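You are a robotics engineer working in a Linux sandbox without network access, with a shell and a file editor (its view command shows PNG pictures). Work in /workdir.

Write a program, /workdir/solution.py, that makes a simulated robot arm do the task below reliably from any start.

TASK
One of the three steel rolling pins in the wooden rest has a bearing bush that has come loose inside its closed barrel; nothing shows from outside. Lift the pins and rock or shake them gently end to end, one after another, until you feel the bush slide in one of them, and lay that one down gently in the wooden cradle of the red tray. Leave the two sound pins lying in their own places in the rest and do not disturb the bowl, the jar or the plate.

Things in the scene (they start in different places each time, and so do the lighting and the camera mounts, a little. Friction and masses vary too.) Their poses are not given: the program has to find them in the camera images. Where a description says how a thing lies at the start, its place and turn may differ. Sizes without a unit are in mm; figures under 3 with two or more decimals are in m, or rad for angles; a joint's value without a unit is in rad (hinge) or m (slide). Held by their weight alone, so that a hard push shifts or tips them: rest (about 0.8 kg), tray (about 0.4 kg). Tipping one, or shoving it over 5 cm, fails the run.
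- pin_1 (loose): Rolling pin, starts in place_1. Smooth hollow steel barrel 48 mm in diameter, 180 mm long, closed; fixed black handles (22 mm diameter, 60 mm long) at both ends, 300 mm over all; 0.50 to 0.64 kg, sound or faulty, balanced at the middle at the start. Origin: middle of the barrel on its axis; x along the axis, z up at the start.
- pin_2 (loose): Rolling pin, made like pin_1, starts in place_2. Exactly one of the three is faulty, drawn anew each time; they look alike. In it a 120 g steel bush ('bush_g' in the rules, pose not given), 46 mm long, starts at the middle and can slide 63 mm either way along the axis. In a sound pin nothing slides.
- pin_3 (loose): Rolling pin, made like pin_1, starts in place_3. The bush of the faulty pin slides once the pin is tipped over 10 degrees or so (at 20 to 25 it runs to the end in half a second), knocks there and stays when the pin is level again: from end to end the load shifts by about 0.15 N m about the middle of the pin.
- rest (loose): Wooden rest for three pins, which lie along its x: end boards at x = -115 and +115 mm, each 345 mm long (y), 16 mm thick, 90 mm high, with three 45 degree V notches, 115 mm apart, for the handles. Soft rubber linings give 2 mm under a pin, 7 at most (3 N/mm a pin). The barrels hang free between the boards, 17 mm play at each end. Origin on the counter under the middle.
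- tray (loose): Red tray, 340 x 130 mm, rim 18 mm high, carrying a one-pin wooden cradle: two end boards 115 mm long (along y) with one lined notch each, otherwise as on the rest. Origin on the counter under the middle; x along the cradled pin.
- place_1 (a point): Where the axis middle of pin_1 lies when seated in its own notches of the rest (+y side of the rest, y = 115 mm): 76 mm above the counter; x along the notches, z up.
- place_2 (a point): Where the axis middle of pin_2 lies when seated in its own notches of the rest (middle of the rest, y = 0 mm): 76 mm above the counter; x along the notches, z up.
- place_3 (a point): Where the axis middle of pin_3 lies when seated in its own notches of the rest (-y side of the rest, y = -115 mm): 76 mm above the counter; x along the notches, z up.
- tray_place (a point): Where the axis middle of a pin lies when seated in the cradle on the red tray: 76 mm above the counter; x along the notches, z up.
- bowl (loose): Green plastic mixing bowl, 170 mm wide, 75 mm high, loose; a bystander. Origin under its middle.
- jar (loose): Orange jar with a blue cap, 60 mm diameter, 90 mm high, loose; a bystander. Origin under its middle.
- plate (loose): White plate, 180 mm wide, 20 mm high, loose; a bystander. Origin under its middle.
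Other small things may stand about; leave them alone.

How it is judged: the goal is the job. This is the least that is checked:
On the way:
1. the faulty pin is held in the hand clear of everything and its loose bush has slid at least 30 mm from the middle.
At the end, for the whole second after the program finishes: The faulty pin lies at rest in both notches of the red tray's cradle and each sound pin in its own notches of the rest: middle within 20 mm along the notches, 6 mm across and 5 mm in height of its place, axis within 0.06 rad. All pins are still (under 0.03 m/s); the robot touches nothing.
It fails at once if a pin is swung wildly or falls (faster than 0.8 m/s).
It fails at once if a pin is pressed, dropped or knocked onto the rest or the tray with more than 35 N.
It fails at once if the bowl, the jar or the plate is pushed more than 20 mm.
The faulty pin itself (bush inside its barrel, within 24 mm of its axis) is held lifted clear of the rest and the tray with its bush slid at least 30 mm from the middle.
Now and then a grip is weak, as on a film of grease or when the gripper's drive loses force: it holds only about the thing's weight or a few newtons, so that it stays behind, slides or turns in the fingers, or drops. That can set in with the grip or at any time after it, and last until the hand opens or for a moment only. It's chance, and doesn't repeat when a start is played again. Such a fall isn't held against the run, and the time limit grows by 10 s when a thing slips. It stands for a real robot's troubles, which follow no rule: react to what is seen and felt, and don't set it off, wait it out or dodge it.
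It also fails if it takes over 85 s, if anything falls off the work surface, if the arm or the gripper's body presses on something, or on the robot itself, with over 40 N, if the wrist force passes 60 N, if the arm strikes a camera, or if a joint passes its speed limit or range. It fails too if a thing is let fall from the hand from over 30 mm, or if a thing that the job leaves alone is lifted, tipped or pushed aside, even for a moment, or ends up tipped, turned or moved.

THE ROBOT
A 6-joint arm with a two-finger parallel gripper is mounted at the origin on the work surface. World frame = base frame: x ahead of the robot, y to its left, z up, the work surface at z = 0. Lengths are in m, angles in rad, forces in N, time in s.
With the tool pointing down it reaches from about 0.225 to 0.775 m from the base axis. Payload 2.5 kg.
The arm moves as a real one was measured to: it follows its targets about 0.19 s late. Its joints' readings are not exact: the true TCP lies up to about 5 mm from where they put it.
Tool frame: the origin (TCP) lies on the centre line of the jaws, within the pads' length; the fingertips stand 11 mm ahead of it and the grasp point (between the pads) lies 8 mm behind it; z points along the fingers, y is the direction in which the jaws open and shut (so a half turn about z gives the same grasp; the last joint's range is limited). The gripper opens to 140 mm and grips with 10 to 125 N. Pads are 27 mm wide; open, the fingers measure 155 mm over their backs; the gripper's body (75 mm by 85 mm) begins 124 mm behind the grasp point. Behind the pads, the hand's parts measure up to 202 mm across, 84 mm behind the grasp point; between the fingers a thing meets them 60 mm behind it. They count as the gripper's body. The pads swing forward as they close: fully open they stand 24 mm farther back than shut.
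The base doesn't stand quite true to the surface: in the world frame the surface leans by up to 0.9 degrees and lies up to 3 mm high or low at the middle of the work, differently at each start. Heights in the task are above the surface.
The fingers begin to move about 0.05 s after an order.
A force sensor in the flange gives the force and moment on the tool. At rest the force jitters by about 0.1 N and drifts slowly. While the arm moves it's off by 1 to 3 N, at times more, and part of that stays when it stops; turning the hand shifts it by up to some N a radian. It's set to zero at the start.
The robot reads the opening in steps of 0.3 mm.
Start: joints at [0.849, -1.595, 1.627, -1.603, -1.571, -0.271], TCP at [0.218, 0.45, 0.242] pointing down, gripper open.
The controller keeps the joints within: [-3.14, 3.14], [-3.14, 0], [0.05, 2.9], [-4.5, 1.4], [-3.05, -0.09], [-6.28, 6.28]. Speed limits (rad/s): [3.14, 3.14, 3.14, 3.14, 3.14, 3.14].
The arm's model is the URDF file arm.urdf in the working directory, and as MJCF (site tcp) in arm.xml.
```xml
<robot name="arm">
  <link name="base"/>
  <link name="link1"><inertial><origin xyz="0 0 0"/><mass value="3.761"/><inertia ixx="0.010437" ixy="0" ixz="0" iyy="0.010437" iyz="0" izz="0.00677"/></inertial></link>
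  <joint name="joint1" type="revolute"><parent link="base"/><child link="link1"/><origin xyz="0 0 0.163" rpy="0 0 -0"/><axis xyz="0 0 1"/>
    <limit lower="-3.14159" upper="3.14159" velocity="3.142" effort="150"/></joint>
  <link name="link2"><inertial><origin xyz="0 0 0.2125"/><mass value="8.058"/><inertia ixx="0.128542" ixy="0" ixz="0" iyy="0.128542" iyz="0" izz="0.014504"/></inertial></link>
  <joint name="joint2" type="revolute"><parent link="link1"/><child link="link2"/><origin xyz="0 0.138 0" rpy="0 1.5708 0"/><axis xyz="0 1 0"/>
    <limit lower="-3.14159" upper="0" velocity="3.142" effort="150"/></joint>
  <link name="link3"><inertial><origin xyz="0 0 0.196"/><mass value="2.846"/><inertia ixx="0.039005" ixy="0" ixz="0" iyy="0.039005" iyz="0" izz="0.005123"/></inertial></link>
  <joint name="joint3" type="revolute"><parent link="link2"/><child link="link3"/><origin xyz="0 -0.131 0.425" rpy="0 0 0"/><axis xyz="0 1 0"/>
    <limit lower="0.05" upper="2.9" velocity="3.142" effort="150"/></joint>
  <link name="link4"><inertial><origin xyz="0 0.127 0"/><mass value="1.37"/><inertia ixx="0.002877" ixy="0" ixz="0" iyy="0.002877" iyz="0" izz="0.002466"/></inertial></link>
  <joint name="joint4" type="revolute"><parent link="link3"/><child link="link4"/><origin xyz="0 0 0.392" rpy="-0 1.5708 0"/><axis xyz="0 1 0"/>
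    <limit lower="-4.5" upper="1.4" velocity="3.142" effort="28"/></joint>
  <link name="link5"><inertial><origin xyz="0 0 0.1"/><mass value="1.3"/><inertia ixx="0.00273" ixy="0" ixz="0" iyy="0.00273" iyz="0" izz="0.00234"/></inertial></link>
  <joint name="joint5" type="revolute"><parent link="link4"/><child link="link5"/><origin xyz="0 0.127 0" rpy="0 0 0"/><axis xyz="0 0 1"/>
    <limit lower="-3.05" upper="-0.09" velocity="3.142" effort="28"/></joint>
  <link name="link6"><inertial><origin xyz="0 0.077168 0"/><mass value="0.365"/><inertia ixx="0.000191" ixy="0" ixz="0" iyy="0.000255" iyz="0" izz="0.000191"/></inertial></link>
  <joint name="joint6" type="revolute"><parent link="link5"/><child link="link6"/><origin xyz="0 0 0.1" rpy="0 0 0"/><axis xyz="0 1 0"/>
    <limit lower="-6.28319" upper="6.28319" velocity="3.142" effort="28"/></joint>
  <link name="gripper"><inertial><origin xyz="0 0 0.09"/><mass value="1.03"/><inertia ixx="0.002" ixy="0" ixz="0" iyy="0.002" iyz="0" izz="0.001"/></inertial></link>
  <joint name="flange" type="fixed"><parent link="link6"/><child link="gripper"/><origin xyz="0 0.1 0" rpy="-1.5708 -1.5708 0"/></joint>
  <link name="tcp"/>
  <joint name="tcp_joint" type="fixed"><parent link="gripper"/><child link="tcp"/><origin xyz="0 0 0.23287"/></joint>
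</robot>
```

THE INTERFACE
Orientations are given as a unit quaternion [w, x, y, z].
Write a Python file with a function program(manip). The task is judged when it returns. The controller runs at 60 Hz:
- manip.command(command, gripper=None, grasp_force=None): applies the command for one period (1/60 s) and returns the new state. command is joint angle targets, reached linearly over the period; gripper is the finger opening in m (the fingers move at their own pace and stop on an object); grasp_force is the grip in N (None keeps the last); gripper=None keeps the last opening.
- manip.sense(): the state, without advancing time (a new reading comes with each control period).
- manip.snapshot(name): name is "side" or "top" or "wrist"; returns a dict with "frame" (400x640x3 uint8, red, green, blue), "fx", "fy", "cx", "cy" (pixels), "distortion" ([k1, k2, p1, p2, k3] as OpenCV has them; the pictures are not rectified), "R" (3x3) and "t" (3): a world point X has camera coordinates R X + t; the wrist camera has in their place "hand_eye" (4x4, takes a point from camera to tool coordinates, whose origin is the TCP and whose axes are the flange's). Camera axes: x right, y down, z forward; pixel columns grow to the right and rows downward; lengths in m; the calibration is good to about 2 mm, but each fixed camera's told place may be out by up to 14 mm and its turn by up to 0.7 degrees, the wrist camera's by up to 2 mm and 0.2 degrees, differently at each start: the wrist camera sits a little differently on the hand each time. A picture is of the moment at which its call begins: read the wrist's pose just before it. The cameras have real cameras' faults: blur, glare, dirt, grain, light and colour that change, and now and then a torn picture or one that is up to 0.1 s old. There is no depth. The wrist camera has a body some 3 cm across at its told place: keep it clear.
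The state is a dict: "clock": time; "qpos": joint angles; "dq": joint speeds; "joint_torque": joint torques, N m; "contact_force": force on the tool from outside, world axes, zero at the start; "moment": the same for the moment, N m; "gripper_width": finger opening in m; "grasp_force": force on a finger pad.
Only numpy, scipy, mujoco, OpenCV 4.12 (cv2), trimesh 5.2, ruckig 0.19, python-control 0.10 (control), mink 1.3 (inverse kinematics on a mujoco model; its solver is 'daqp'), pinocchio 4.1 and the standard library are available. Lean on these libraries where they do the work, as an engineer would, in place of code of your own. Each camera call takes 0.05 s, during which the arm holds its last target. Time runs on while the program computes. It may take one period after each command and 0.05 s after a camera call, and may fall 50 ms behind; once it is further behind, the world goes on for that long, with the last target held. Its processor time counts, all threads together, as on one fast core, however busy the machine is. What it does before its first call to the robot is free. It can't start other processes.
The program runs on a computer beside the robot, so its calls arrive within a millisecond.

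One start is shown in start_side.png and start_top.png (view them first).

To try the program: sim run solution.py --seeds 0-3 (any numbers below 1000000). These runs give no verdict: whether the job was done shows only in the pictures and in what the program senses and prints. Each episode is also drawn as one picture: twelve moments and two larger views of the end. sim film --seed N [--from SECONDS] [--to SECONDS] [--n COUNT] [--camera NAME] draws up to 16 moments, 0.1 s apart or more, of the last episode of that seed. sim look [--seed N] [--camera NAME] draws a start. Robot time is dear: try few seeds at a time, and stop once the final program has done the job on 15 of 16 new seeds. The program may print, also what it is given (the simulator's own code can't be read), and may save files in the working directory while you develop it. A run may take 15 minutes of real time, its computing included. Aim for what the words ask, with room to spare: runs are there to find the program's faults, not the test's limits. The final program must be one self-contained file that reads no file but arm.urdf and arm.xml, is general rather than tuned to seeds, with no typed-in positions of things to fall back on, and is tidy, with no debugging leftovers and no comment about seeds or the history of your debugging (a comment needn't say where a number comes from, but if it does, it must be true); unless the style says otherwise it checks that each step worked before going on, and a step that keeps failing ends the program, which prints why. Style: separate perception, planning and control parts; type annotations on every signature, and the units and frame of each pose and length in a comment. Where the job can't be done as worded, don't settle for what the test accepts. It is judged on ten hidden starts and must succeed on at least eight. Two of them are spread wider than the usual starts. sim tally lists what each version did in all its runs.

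View /workdir/start_side.png

View /workdir/start_top.png

```bash
cd /workdir; ls -la; cat arm.xml; sim --help; nproc; python -V
```

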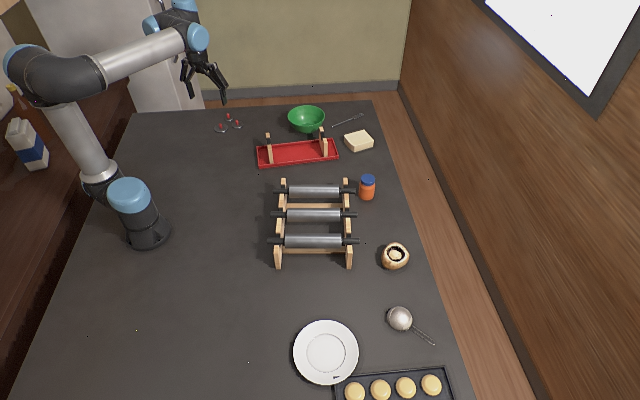

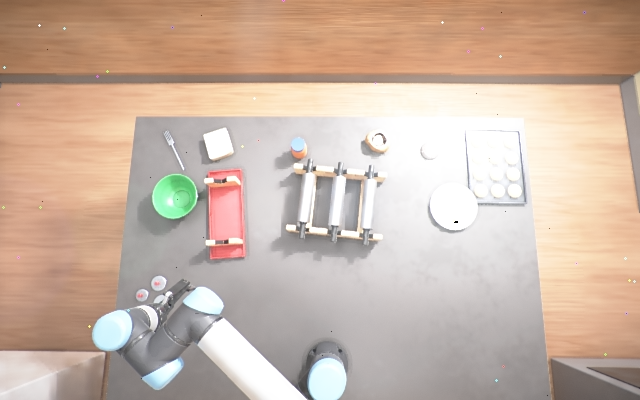

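```text
total 596
drwxr-xr-x  3 agent agent   4096 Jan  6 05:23 .
drwxr-xr-x 23 root  root    4096 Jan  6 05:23 ..
-rw-r--r--  1 agent agent   2854 Jan  1  1970 arm.urdf
-rw-r--r--  1 agent agent   1910 Jan  1  1970 arm.xml
drwxr-xr-x  2 agent agent   4096 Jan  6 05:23 pics
-rw-r--r--  1 agent agent 331355 Jan  1  1970 start_side.png
-rw-r--r--  1 agent agent 255242 Jan  1  1970 start_top.png
<mujoco model="arm">
  <compiler angle="radian" eulerseq="XYZ"/>
  <worldbody>
    <body name="link1" pos="0 0 0.163" euler="0 0 -0">
      <joint name="joint1" axis="0 0 1" range="-3.14159 3.14159" armature="2.92"/>
      <inertial pos="0 0 0" mass="3.761" fullinertia="0.010437 0.010437 0.00677 0 0 0"/>
      <body name="link2" pos="0 0.138 0" euler="0 1.5708 0">
        <joint name="joint2" axis="0 1 0" range="-3.14159 0" armature="2.93"/>
        <inertial pos="0 0 0.2125" mass="8.058" fullinertia="0.128542 0.128542 0.014504 0 0 0"/>
        <body name="link3" pos="0 -0.131 0.425" euler="0 0 0">
          <joint name="joint3" axis="0 1 0" range="0.05 2.9" armature="2.59"/>
          <inertial pos="0 0 0.196" mass="2.846" fullinertia="0.039005 0.039005 0.005123 0 0 0"/>
          <body name="link4" pos="0 0 0.392" euler="-0 1.5708 0">
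            <joint name="joint4" axis="0 1 0" range="-4.5 1.4" armature="0.304"/>
            <inertial pos="0 0.127 0" mass="1.37" fullinertia="0.002877 0.002877 0.002466 0 0 0"/>
            <body name="link5" pos="0 0.127 0" euler="0 0 0">
              <joint name="joint5" axis="0 0 1" range="-3.05 -0.09" armature="0.299"/>
              <inertial pos="0 0 0.1" mass="1.3" fullinertia="0.00273 0.00273 0.00234 0 0 0"/>
              <body name="link6" pos="0 0 0.1" euler="0 0 0">
                <joint name="joint6" axis="0 1 0" range="-6.28319 6.28319" armature="0.292"/>
                <inertial pos="0 0.077168 0" mass="0.365" fullinertia="0.000191 0.000255 0.000191 0 0 0"/>
                <body name="gripper" pos="0 0.1 0" euler="-1.5708 -1.5708 0">
                  <inertial pos="0 0 0.090" mass="1.03" diaginertia="0.002 0.002 0.001"/>
                  <site name="tcp" pos="0 0 0.23287"/>
                </body>
              </body>
            </body>
          </body>
        </body>
      </body>
    </body>
  </worldbody>
</mujoco>usage: sim [-h] {run,look,film,tally} ...

positional arguments:
  {run,look,film,tally}

options:
  -h, --help            show this help message and exit
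4
Python 3.13.15
```

```bash
cd /workdir; for c in run look film tally; do sim $c --help; done; ls pics; for s in 1 2 3 4 5 6; do sim look --seed $s; done; sim look --seed 1 --camera wrist; ls pics
```

```text
usage: sim run [-h] [--seeds SEEDS] [--film] program

positional arguments:
  program

options:
  -h, --help     show this help message and exit
  --seeds SEEDS
  --film
usage: sim look [-h] [--seed SEED] [--camera CAMERA]

options:
  -h, --help       show this help message and exit
  --seed SEED
  --camera CAMERA
usage: sim film [-h] [--seed SEED] [--from START] [--to STOP] [--n N]
                [--camera CAMERA]

options:
  -h, --help       show this help message and exit
  --seed SEED
  --from START
  --to STOP
  --n N
  --camera CAMERA
usage: sim tally [-h] [program]

positional arguments:
  program

options:
  -h, --help  show this help message and exit
picture: /workdir/pics/look_1.png
picture: /workdir/pics/look_2.png
picture: /workdir/pics/look_3.png
picture: /workdir/pics/look_4.png
picture: /workdir/pics/look_5.png
picture: /workdir/pics/look_6.png
picture: /workdir/pics/look_7.png
look_1.png
look_2.png
look_3.png
look_4.png
look_5.png
look_6.png
look_7.png
```

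```bash
cd /workdir; python -c "
import cv2,numpy as np
ims=[cv2.imread(f'pics/look_{i}.png') for i in range(1,8)]
print([i.shape for i in ims])
cv2.imwrite('m.png',np.vstack([np.hstack(ims[i:i+2]) for i in (0,2,4)]))
"
```

View /workdir/m.png

View /workdir/pics/look_7.png

```text
[(400, 640, 3), (400, 640, 3), (400, 640, 3), (400, 640, 3), (400, 640, 3), (400, 640, 3), (400, 640, 3)]
```

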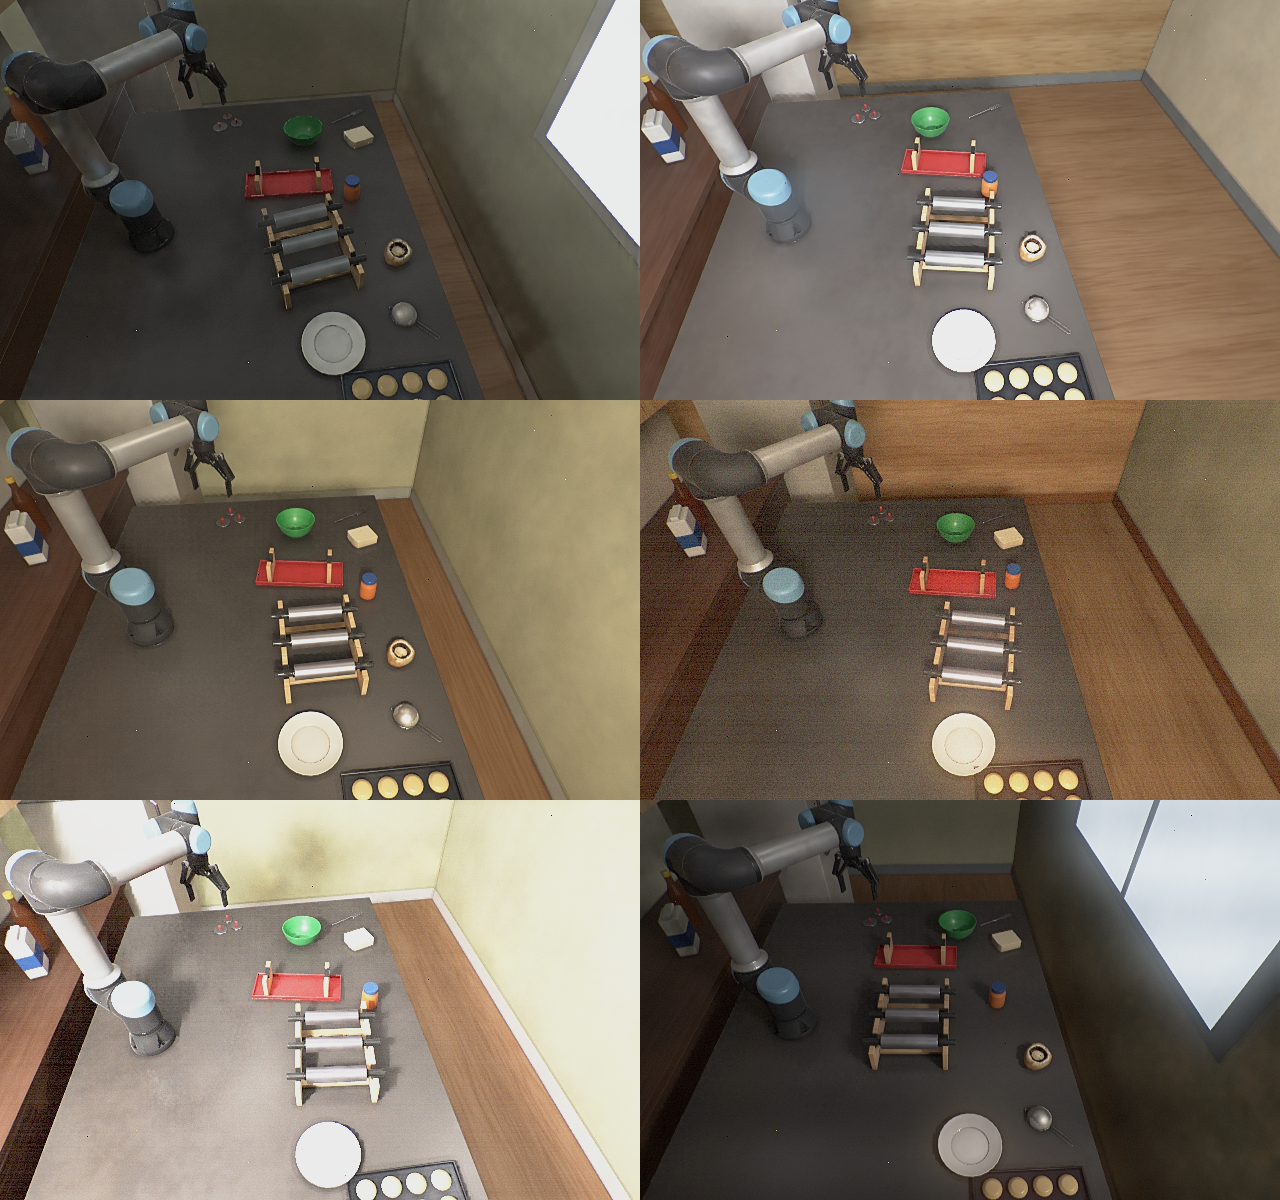

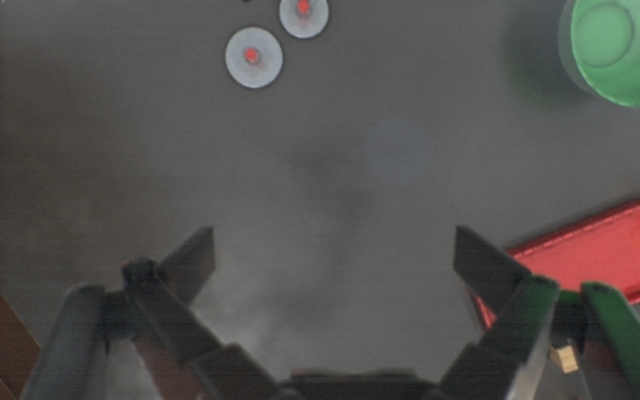

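```bash
cd /workdir; mkdir -p dev data; cat > dev/p0.py <<'E'
import numpy as np, pickle, mujoco
np.set_printoptions(precision=4,suppress=True)
def program(manip):
    s=manip.sense(); print(s)
    m=mujoco.MjModel.from_xml_path('arm.xml'); d=mujoco.MjData(m); d.qpos[:]=s['qpos']; mujoco.mj_kinematics(m,d)
    print(d.site_xpos[0], d.site_xmat[0].reshape(3,3))
    for n in ('side','top','wrist'):
        p=manip.snapshot(n); print(n,{k:v for k,v in p.items() if k!='frame'})
        if 'R' in p: print(-np.array(p['R']).T@p['t'])
E
sim run dev/p0.py --seeds 0
```

```text
seed 0: ran (1.45 s)
  peaks (forces smoothed over 0.04 s; joint_speed as a share of its limit): {'wrist_N': 0.04, 'joint_speed': 0.0}
  printed:
    {'clock': 0.0, 'qpos': array([ 0.8487, -1.5945,  1.6272, -1.6035, -1.5708, -0.2713]), 'dq': array([ 0.0013, -0.0009, -0.0029, -0.0007, -0.0024,  0.    ]), 'joint_torque': array([ -0.0282, -22.7832, -23.6964,  -2.6378,  -0.0142,   0.0028]), 'contact_force': array([0., 0., 0.]), 'moment': array([-0.0001, -0.001 ,  0.0006]), 'grasp_force': 0.0, 'gripper_width': 0.13999499999999998}
    [0.2178 0.4501 0.2422] [[ 0.4357  0.9001  0.    ]
     [ 0.9001 -0.4357 -0.    ]
     [-0.      0.     -1.    ]]
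    side {'fx': 384.49444444444447, 'fy': 384.49444444444447, 'cx': 319.5, 'cy': 199.5, 'distortion': array([-0.,  0.,  0.,  0.,  0.]), 'R': array([[ 0.9961, -0.0878, -0.0015],
           [-0.0639, -0.7128, -0.6984],
           [ 0.0602,  0.6958, -0.7157]]), 't': array([-0.596 ,  0.0998,  1.3652])}
    [ 0.5179 -0.9311  1.0458]
    top {'fx': 361.6333333333333, 'fy': 361.21666666666664, 'cx': 319.85, 'cy': 198.54166666666666, 'distortion': array([-0.0539,  0.0591, -0.0008,  0.0007, -0.0192]), 'R': array([[-0.013 , -0.9999, -0.0077],
           [-0.9819,  0.0142, -0.189 ],
           [ 0.1891,  0.0051, -0.982 ]]), 't': array([0.0168, 0.6115, 1.2712])}
    [0.3603 0.0016 1.3639]
    wrist {'fx': 360.3333333333333, 'fy': 360.1666666666667, 'cx': 320.3333333333333, 'cy': 199.83333333333334, 'distortion': array([-0.028 ,  0.0185,  0.    ,  0.    ,  0.    ]), 'hand_eye': array([[-0.0004, -0.9766, -0.2151,  0.0728],
           [ 1.    , -0.0005,  0.0005, -0.0096],
           [-0.0006, -0.2151,  0.9766, -0.2134],
           [ 0.    ,  0.    ,  0.    ,  1.    ]])}
1 run
```

```bash
cd /workdir; cat > dev/p1.py <<'E'
import numpy as np, pickle, mujoco, time, glob
from scipy.spatial.transform import Rotation as Rot
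m=mujoco.MjModel.from_xml_path('arm.xml'); d=mujoco.MjData(m)
def fk(q):
    d.qpos[:]=q; mujoco.mj_kinematics(m,d); mujoco.mj_comPos(m,d); T=np.eye(4); T[:3,3]=d.site_xpos[0]; T[:3,:3]=d.site_xmat[0].reshape(3,3); return T
def ik(p,yaw,q):
    R=Rot.from_euler('z',yaw).as_matrix()@np.diag([1,-1,-1]); q=q.copy()
    for i in range(40):
        T=fk(q); e=np.r_[p-T[:3,3],Rot.from_matrix(R@T[:3,:3].T).as_rotvec()]
        J=np.zeros((6,6)); mujoco.mj_jacSite(m,d,J[:3],J[3:],0); q+=np.clip(np.linalg.solve(J,e),-.3,.3)
    return q
def program(manip):
    out=[];log=[]
    def snap(n):
        s=manip.sense(); p=dict(manip.snapshot(n)); p['T']=fk(s['qpos']); p['name']=n; out.append(p)
    q=np.array(manip.sense()['qpos'])
    snap('top');snap('side')
    for p,y,T in [((.48,.28,.27),0,1.5),((.48,-.03,.29),0,1.3),((.5,-.03,.19),0,.8)]:
        q1=ik(np.array(p),y,q); n=int(T*60)
        for i in range(1,n+25):
            u=min(i/n,1); u=u**3*(10-15*u+6*u*u); c=q+(q1-q)*u; s=manip.command(c); log.append((c,s))
        q=q1; snap('wrist')
    pickle.dump((out,log),open('data/a%02d.pkl'%len(glob.glob('data/a*.pkl')),'wb')) if 0 else pickle.dump((out,log),open('data/a_%d.pkl'%int(out[0]['frame'].sum()),'wb'))
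E
sim run dev/p1.py --seeds 1-8; ls data
```

```text
seed 1: ran (6.35 s)
  peaks (forces smoothed over 0.04 s; joint_speed as a share of its limit): {'wrist_N': 1.39, 'joint_speed': 0.28}
seed 2: ran (6.35 s)
  peaks (forces smoothed over 0.04 s; joint_speed as a share of its limit): {'wrist_N': 1.39, 'joint_speed': 0.28}
seed 3: ran (6.35 s)
  peaks (forces smoothed over 0.04 s; joint_speed as a share of its limit): {'wrist_N': 1.38, 'joint_speed': 0.28}
seed 4: ran (6.35 s)
  peaks (forces smoothed over 0.04 s; joint_speed as a share of its limit): {'wrist_N': 1.4, 'joint_speed': 0.28}
seed 5: ran (6.35 s)
  peaks (forces smoothed over 0.04 s; joint_speed as a share of its limit): {'wrist_N': 1.39, 'joint_speed': 0.28}
seed 6: ran (6.35 s)
  peaks (forces smoothed over 0.04 s; joint_speed as a share of its limit): {'wrist_N': 1.38, 'joint_speed': 0.28}
seed 7: ran (6.35 s)
  peaks (forces smoothed over 0.04 s; joint_speed as a share of its limit): {'wrist_N': 1.39, 'joint_speed': 0.28}
seed 8: ran (6.35 s)
  peaks (forces smoothed over 0.04 s; joint_speed as a share of its limit): {'wrist_N': 1.39, 'joint_speed': 0.28}
seed 1 drawn, picture: /workdir/pics/film_9_1.png
seed 2 drawn, picture: /workdir/pics/film_9_2.png
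seed 3 drawn, picture: /workdir/pics/film_9_3.png
seed 4 drawn, picture: /workdir/pics/film_9_4.png
seed 5 drawn, picture: /workdir/pics/film_9_5.png
seed 6 drawn, picture: /workdir/pics/film_9_6.png
seed 7 drawn, picture: /workdir/pics/film_9_7.png
seed 8 drawn, picture: /workdir/pics/film_9_8.png
8 run
a_102185975.pkl
a_109408424.pkl
a_131819806.pkl
a_135322221.pkl
a_94460443.pkl
a_95451495.pkl
a_96092762.pkl
a_98976229.pkl
```

```bash
cd /workdir; i=1; for f in $(ls -tr data/a_*); do mv $f data/a$i.pkl; i=$((i+1)); done; python -c "
import cv2,numpy as np,pickle
D=[pickle.load(open(f'data/a{i}.pkl','rb'))[0] for i in range(1,9)]
for k in (0,1):
  cv2.imwrite(f'm{k}.png',np.vstack([np.hstack([d[j]['frame'][...,::-1] for j in (0,2,3)]) for d in D[4*k:4*k+4]]))
log=pickle.load(open('data/a1.pkl','rb'))[1]
np.set_printoptions(precision=3,suppress=True,linewidth=200)
for c,s in log[::6]: print(round(s['clock'],2),c[:3],s['qpos'][:3],s['contact_force'],s['moment'])
"
```

View /workdir/m0.png

View /workdir/m1.png

```text
0.12 [ 0.849 -1.594  1.627] [ 0.849 -1.595  1.627] [-0.35  -0.009 -0.049] [-0.005  0.008  0.004]
0.22 [ 0.846 -1.594  1.626] [ 0.849 -1.594  1.627] [-0.111  0.263  0.15 ] [ 0.014 -0.003 -0.002]
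0.32 [ 0.835 -1.591  1.622] [ 0.847 -1.594  1.627] [-0.707  0.607 -0.581] [ 0.018  0.051 -0.002]
0.42 [ 0.811 -1.585  1.613] [ 0.841 -1.593  1.624] [-1.539  1.15  -1.474] [0.025 0.111 0.012]
0.52 [ 0.773 -1.576  1.598] [ 0.825 -1.589  1.618] [-2.21  -1.688 -0.965] [0.023 0.131 0.003]
0.62 [ 0.721 -1.564  1.579] [ 0.796 -1.582  1.607] [-1.718 -0.314  0.564] [ 0.036  0.144 -0.018]
0.72 [ 0.659 -1.549  1.555] [ 0.755 -1.572  1.592] [-1.643  1.701 -1.556] [0.038 0.141 0.011]
0.82 [ 0.59  -1.532  1.529] [ 0.701 -1.559  1.571] [-0.003  1.918 -2.848] [ 0.055  0.099 -0.009]
0.92 [ 0.52  -1.515  1.503] [ 0.639 -1.544  1.548] [-0.469  2.259 -1.993] [0.066 0.031 0.001]
1.02 [ 0.453 -1.499  1.477] [ 0.572 -1.528  1.522] [-0.062  1.704 -1.591] [ 0.032 -0.015 -0.02 ]
1.12 [ 0.394 -1.485  1.455] [ 0.505 -1.511  1.497] [ 2.807  0.287 -2.971] [ 0.007 -0.062 -0.01 ]
1.22 [ 0.346 -1.473  1.437] [ 0.442 -1.496  1.473] [ 0.045 -1.419 -2.046] [-0.051 -0.092 -0.021]
1.32 [ 0.313 -1.465  1.424] [ 0.387 -1.483  1.452] [ 0.329 -1.636 -0.064] [-0.093 -0.11  -0.007]
1.42 [ 0.293 -1.46   1.417] [ 0.344 -1.473  1.436] [ 1.739 -1.907 -0.842] [-0.096 -0.094 -0.031]
1.52 [ 0.285 -1.459  1.414] [ 0.314 -1.465  1.425] [-0.034 -3.409 -1.813] [-0.122 -0.101 -0.029]
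1.62 [ 0.285 -1.458  1.414] [ 0.297 -1.461  1.418] [-0.143 -1.957 -0.363] [-0.11  -0.059 -0.005]
1.72 [ 0.285 -1.458  1.414] [ 0.289 -1.459  1.415] [ 0.198 -1.821  0.092] [-0.069 -0.04  -0.012]
1.82 [ 0.285 -1.458  1.414] [ 0.286 -1.459  1.414] [ 0.268 -2.216 -1.   ] [-0.031 -0.004 -0.012]
1.92 [ 0.285 -1.458  1.414] [ 0.285 -1.458  1.414] [ 0.199 -1.9   -1.279] [-0.025 -0.005 -0.005]
2.07 [ 0.285 -1.458  1.414] [ 0.285 -1.458  1.414] [ 0.076 -1.962 -1.328] [-0.005 -0.002 -0.006]
2.17 [ 0.281 -1.459  1.414] [ 0.284 -1.458  1.414] [ 0.179 -1.747 -1.347] [-0.016  0.014 -0.011]
2.27 [ 0.262 -1.465  1.418] [ 0.282 -1.459  1.414] [ 0.359 -0.716 -0.984] [0.069 0.019 0.004]
2.37 [ 0.224 -1.476  1.426] [ 0.271 -1.462  1.416] [ 0.566  0.278 -1.229] [ 0.14   0.056 -0.022]
2.47 [ 0.164 -1.493  1.439] [ 0.246 -1.47   1.422] [-0.333 -0.007 -0.731] [ 0.171  0.046 -0.002]
2.57 [ 0.088 -1.515  1.455] [ 0.201 -1.482  1.431] [-1.718 -0.356 -1.126] [ 0.165  0.015 -0.028]
2.67 [ 0.    -1.539  1.474] [ 0.138 -1.5    1.444] [ 1.66   0.875 -4.927] [ 0.145 -0.022 -0.003]
2.77 [-0.09  -1.565  1.493] [ 0.061 -1.522  1.461] [ 1.243 -1.73  -1.648] [ 0.056 -0.058 -0.008]
2.87 [-0.175 -1.589  1.51 ] [-0.024 -1.546  1.479] [ 1.3   -2.224 -1.913] [-0.033 -0.062 -0.028]
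2.97 [-0.246 -1.61   1.526] [-0.109 -1.57   1.497] [ 1.449 -3.344 -2.627] [-0.11  -0.061 -0.029]
3.07 [-0.299 -1.625  1.537] [-0.187 -1.593  1.513] [-1.168 -3.929  0.4  ] [-0.157 -0.021  0.003]
3.17 [-0.331 -1.634  1.543] [-0.251 -1.611  1.527] [-0.005 -1.943 -1.212] [-0.194  0.019 -0.007]
3.27 [-0.343 -1.637  1.546] [-0.298 -1.624  1.536] [ 0.023 -2.47  -1.453] [-0.176  0.055 -0.009]
3.37 [-0.345 -1.638  1.546] [-0.325 -1.632  1.542] [-0.552 -2.654 -2.154] [-0.141  0.06   0.004]
3.47 [-0.345 -1.638  1.546] [-0.338 -1.636  1.545] [ 0.02  -1.634 -1.017] [-0.087  0.012 -0.014]
3.57 [-0.345 -1.638  1.546] [-0.342 -1.637  1.546] [-0.217 -1.204 -0.48 ] [-0.035  0.022  0.009]
3.67 [-0.345 -1.638  1.546] [-0.344 -1.638  1.546] [-0.453 -1.373 -1.157] [-0.028  0.015 -0.021]
3.82 [-0.345 -1.638  1.546] [-0.345 -1.638  1.546] [-0.103 -1.186 -0.975] [-0.001  0.016 -0.017]
3.92 [-0.344 -1.636  1.551] [-0.345 -1.638  1.546] [-0.394 -0.83  -1.132] [ 0.018  0.024 -0.018]
4.02 [-0.343 -1.631  1.572] [-0.344 -1.637  1.549] [ 0.688 -1.24  -0.477] [-0.005  0.028 -0.002]
4.12 [-0.34  -1.62   1.609] [-0.344 -1.634  1.561] [ 0.414 -2.039  0.677] [-0.02   0.046 -0.015]
4.22 [-0.337 -1.607  1.654] [-0.342 -1.626  1.587] [ 2.205 -1.734  0.477] [-0.023  0.02  -0.004]
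4.32 [-0.334 -1.594  1.698] [-0.339 -1.616  1.624] [ 0.673 -1.613 -0.442] [-0.021  0.015 -0.009]
4.42 [-0.332 -1.585  1.73 ] [-0.336 -1.603  1.666] [ 0.471 -0.271 -0.547] [-0.013 -0.024 -0.011]
4.52 [-0.331 -1.581  1.745] [-0.334 -1.593  1.702] [-0.216 -0.664 -1.925] [-0.028 -0.032 -0.024]
4.62 [-0.331 -1.58   1.747] [-0.332 -1.585  1.727] [ 0.461 -0.825 -1.819] [-0.003 -0.022  0.002]
4.72 [-0.331 -1.58   1.747] [-0.331 -1.582  1.74 ] [-0.228 -0.719 -1.235] [-0.009 -0.02  -0.007]
4.82 [-0.331 -1.58   1.747] [-0.331 -1.581  1.744] [-0.459 -0.415 -0.454] [0.001 0.01  0.001]
4.92 [-0.331 -1.58   1.747] [-0.331 -1.58   1.746] [-0.493 -1.004 -0.69 ] [-0.014  0.02  -0.005]
```

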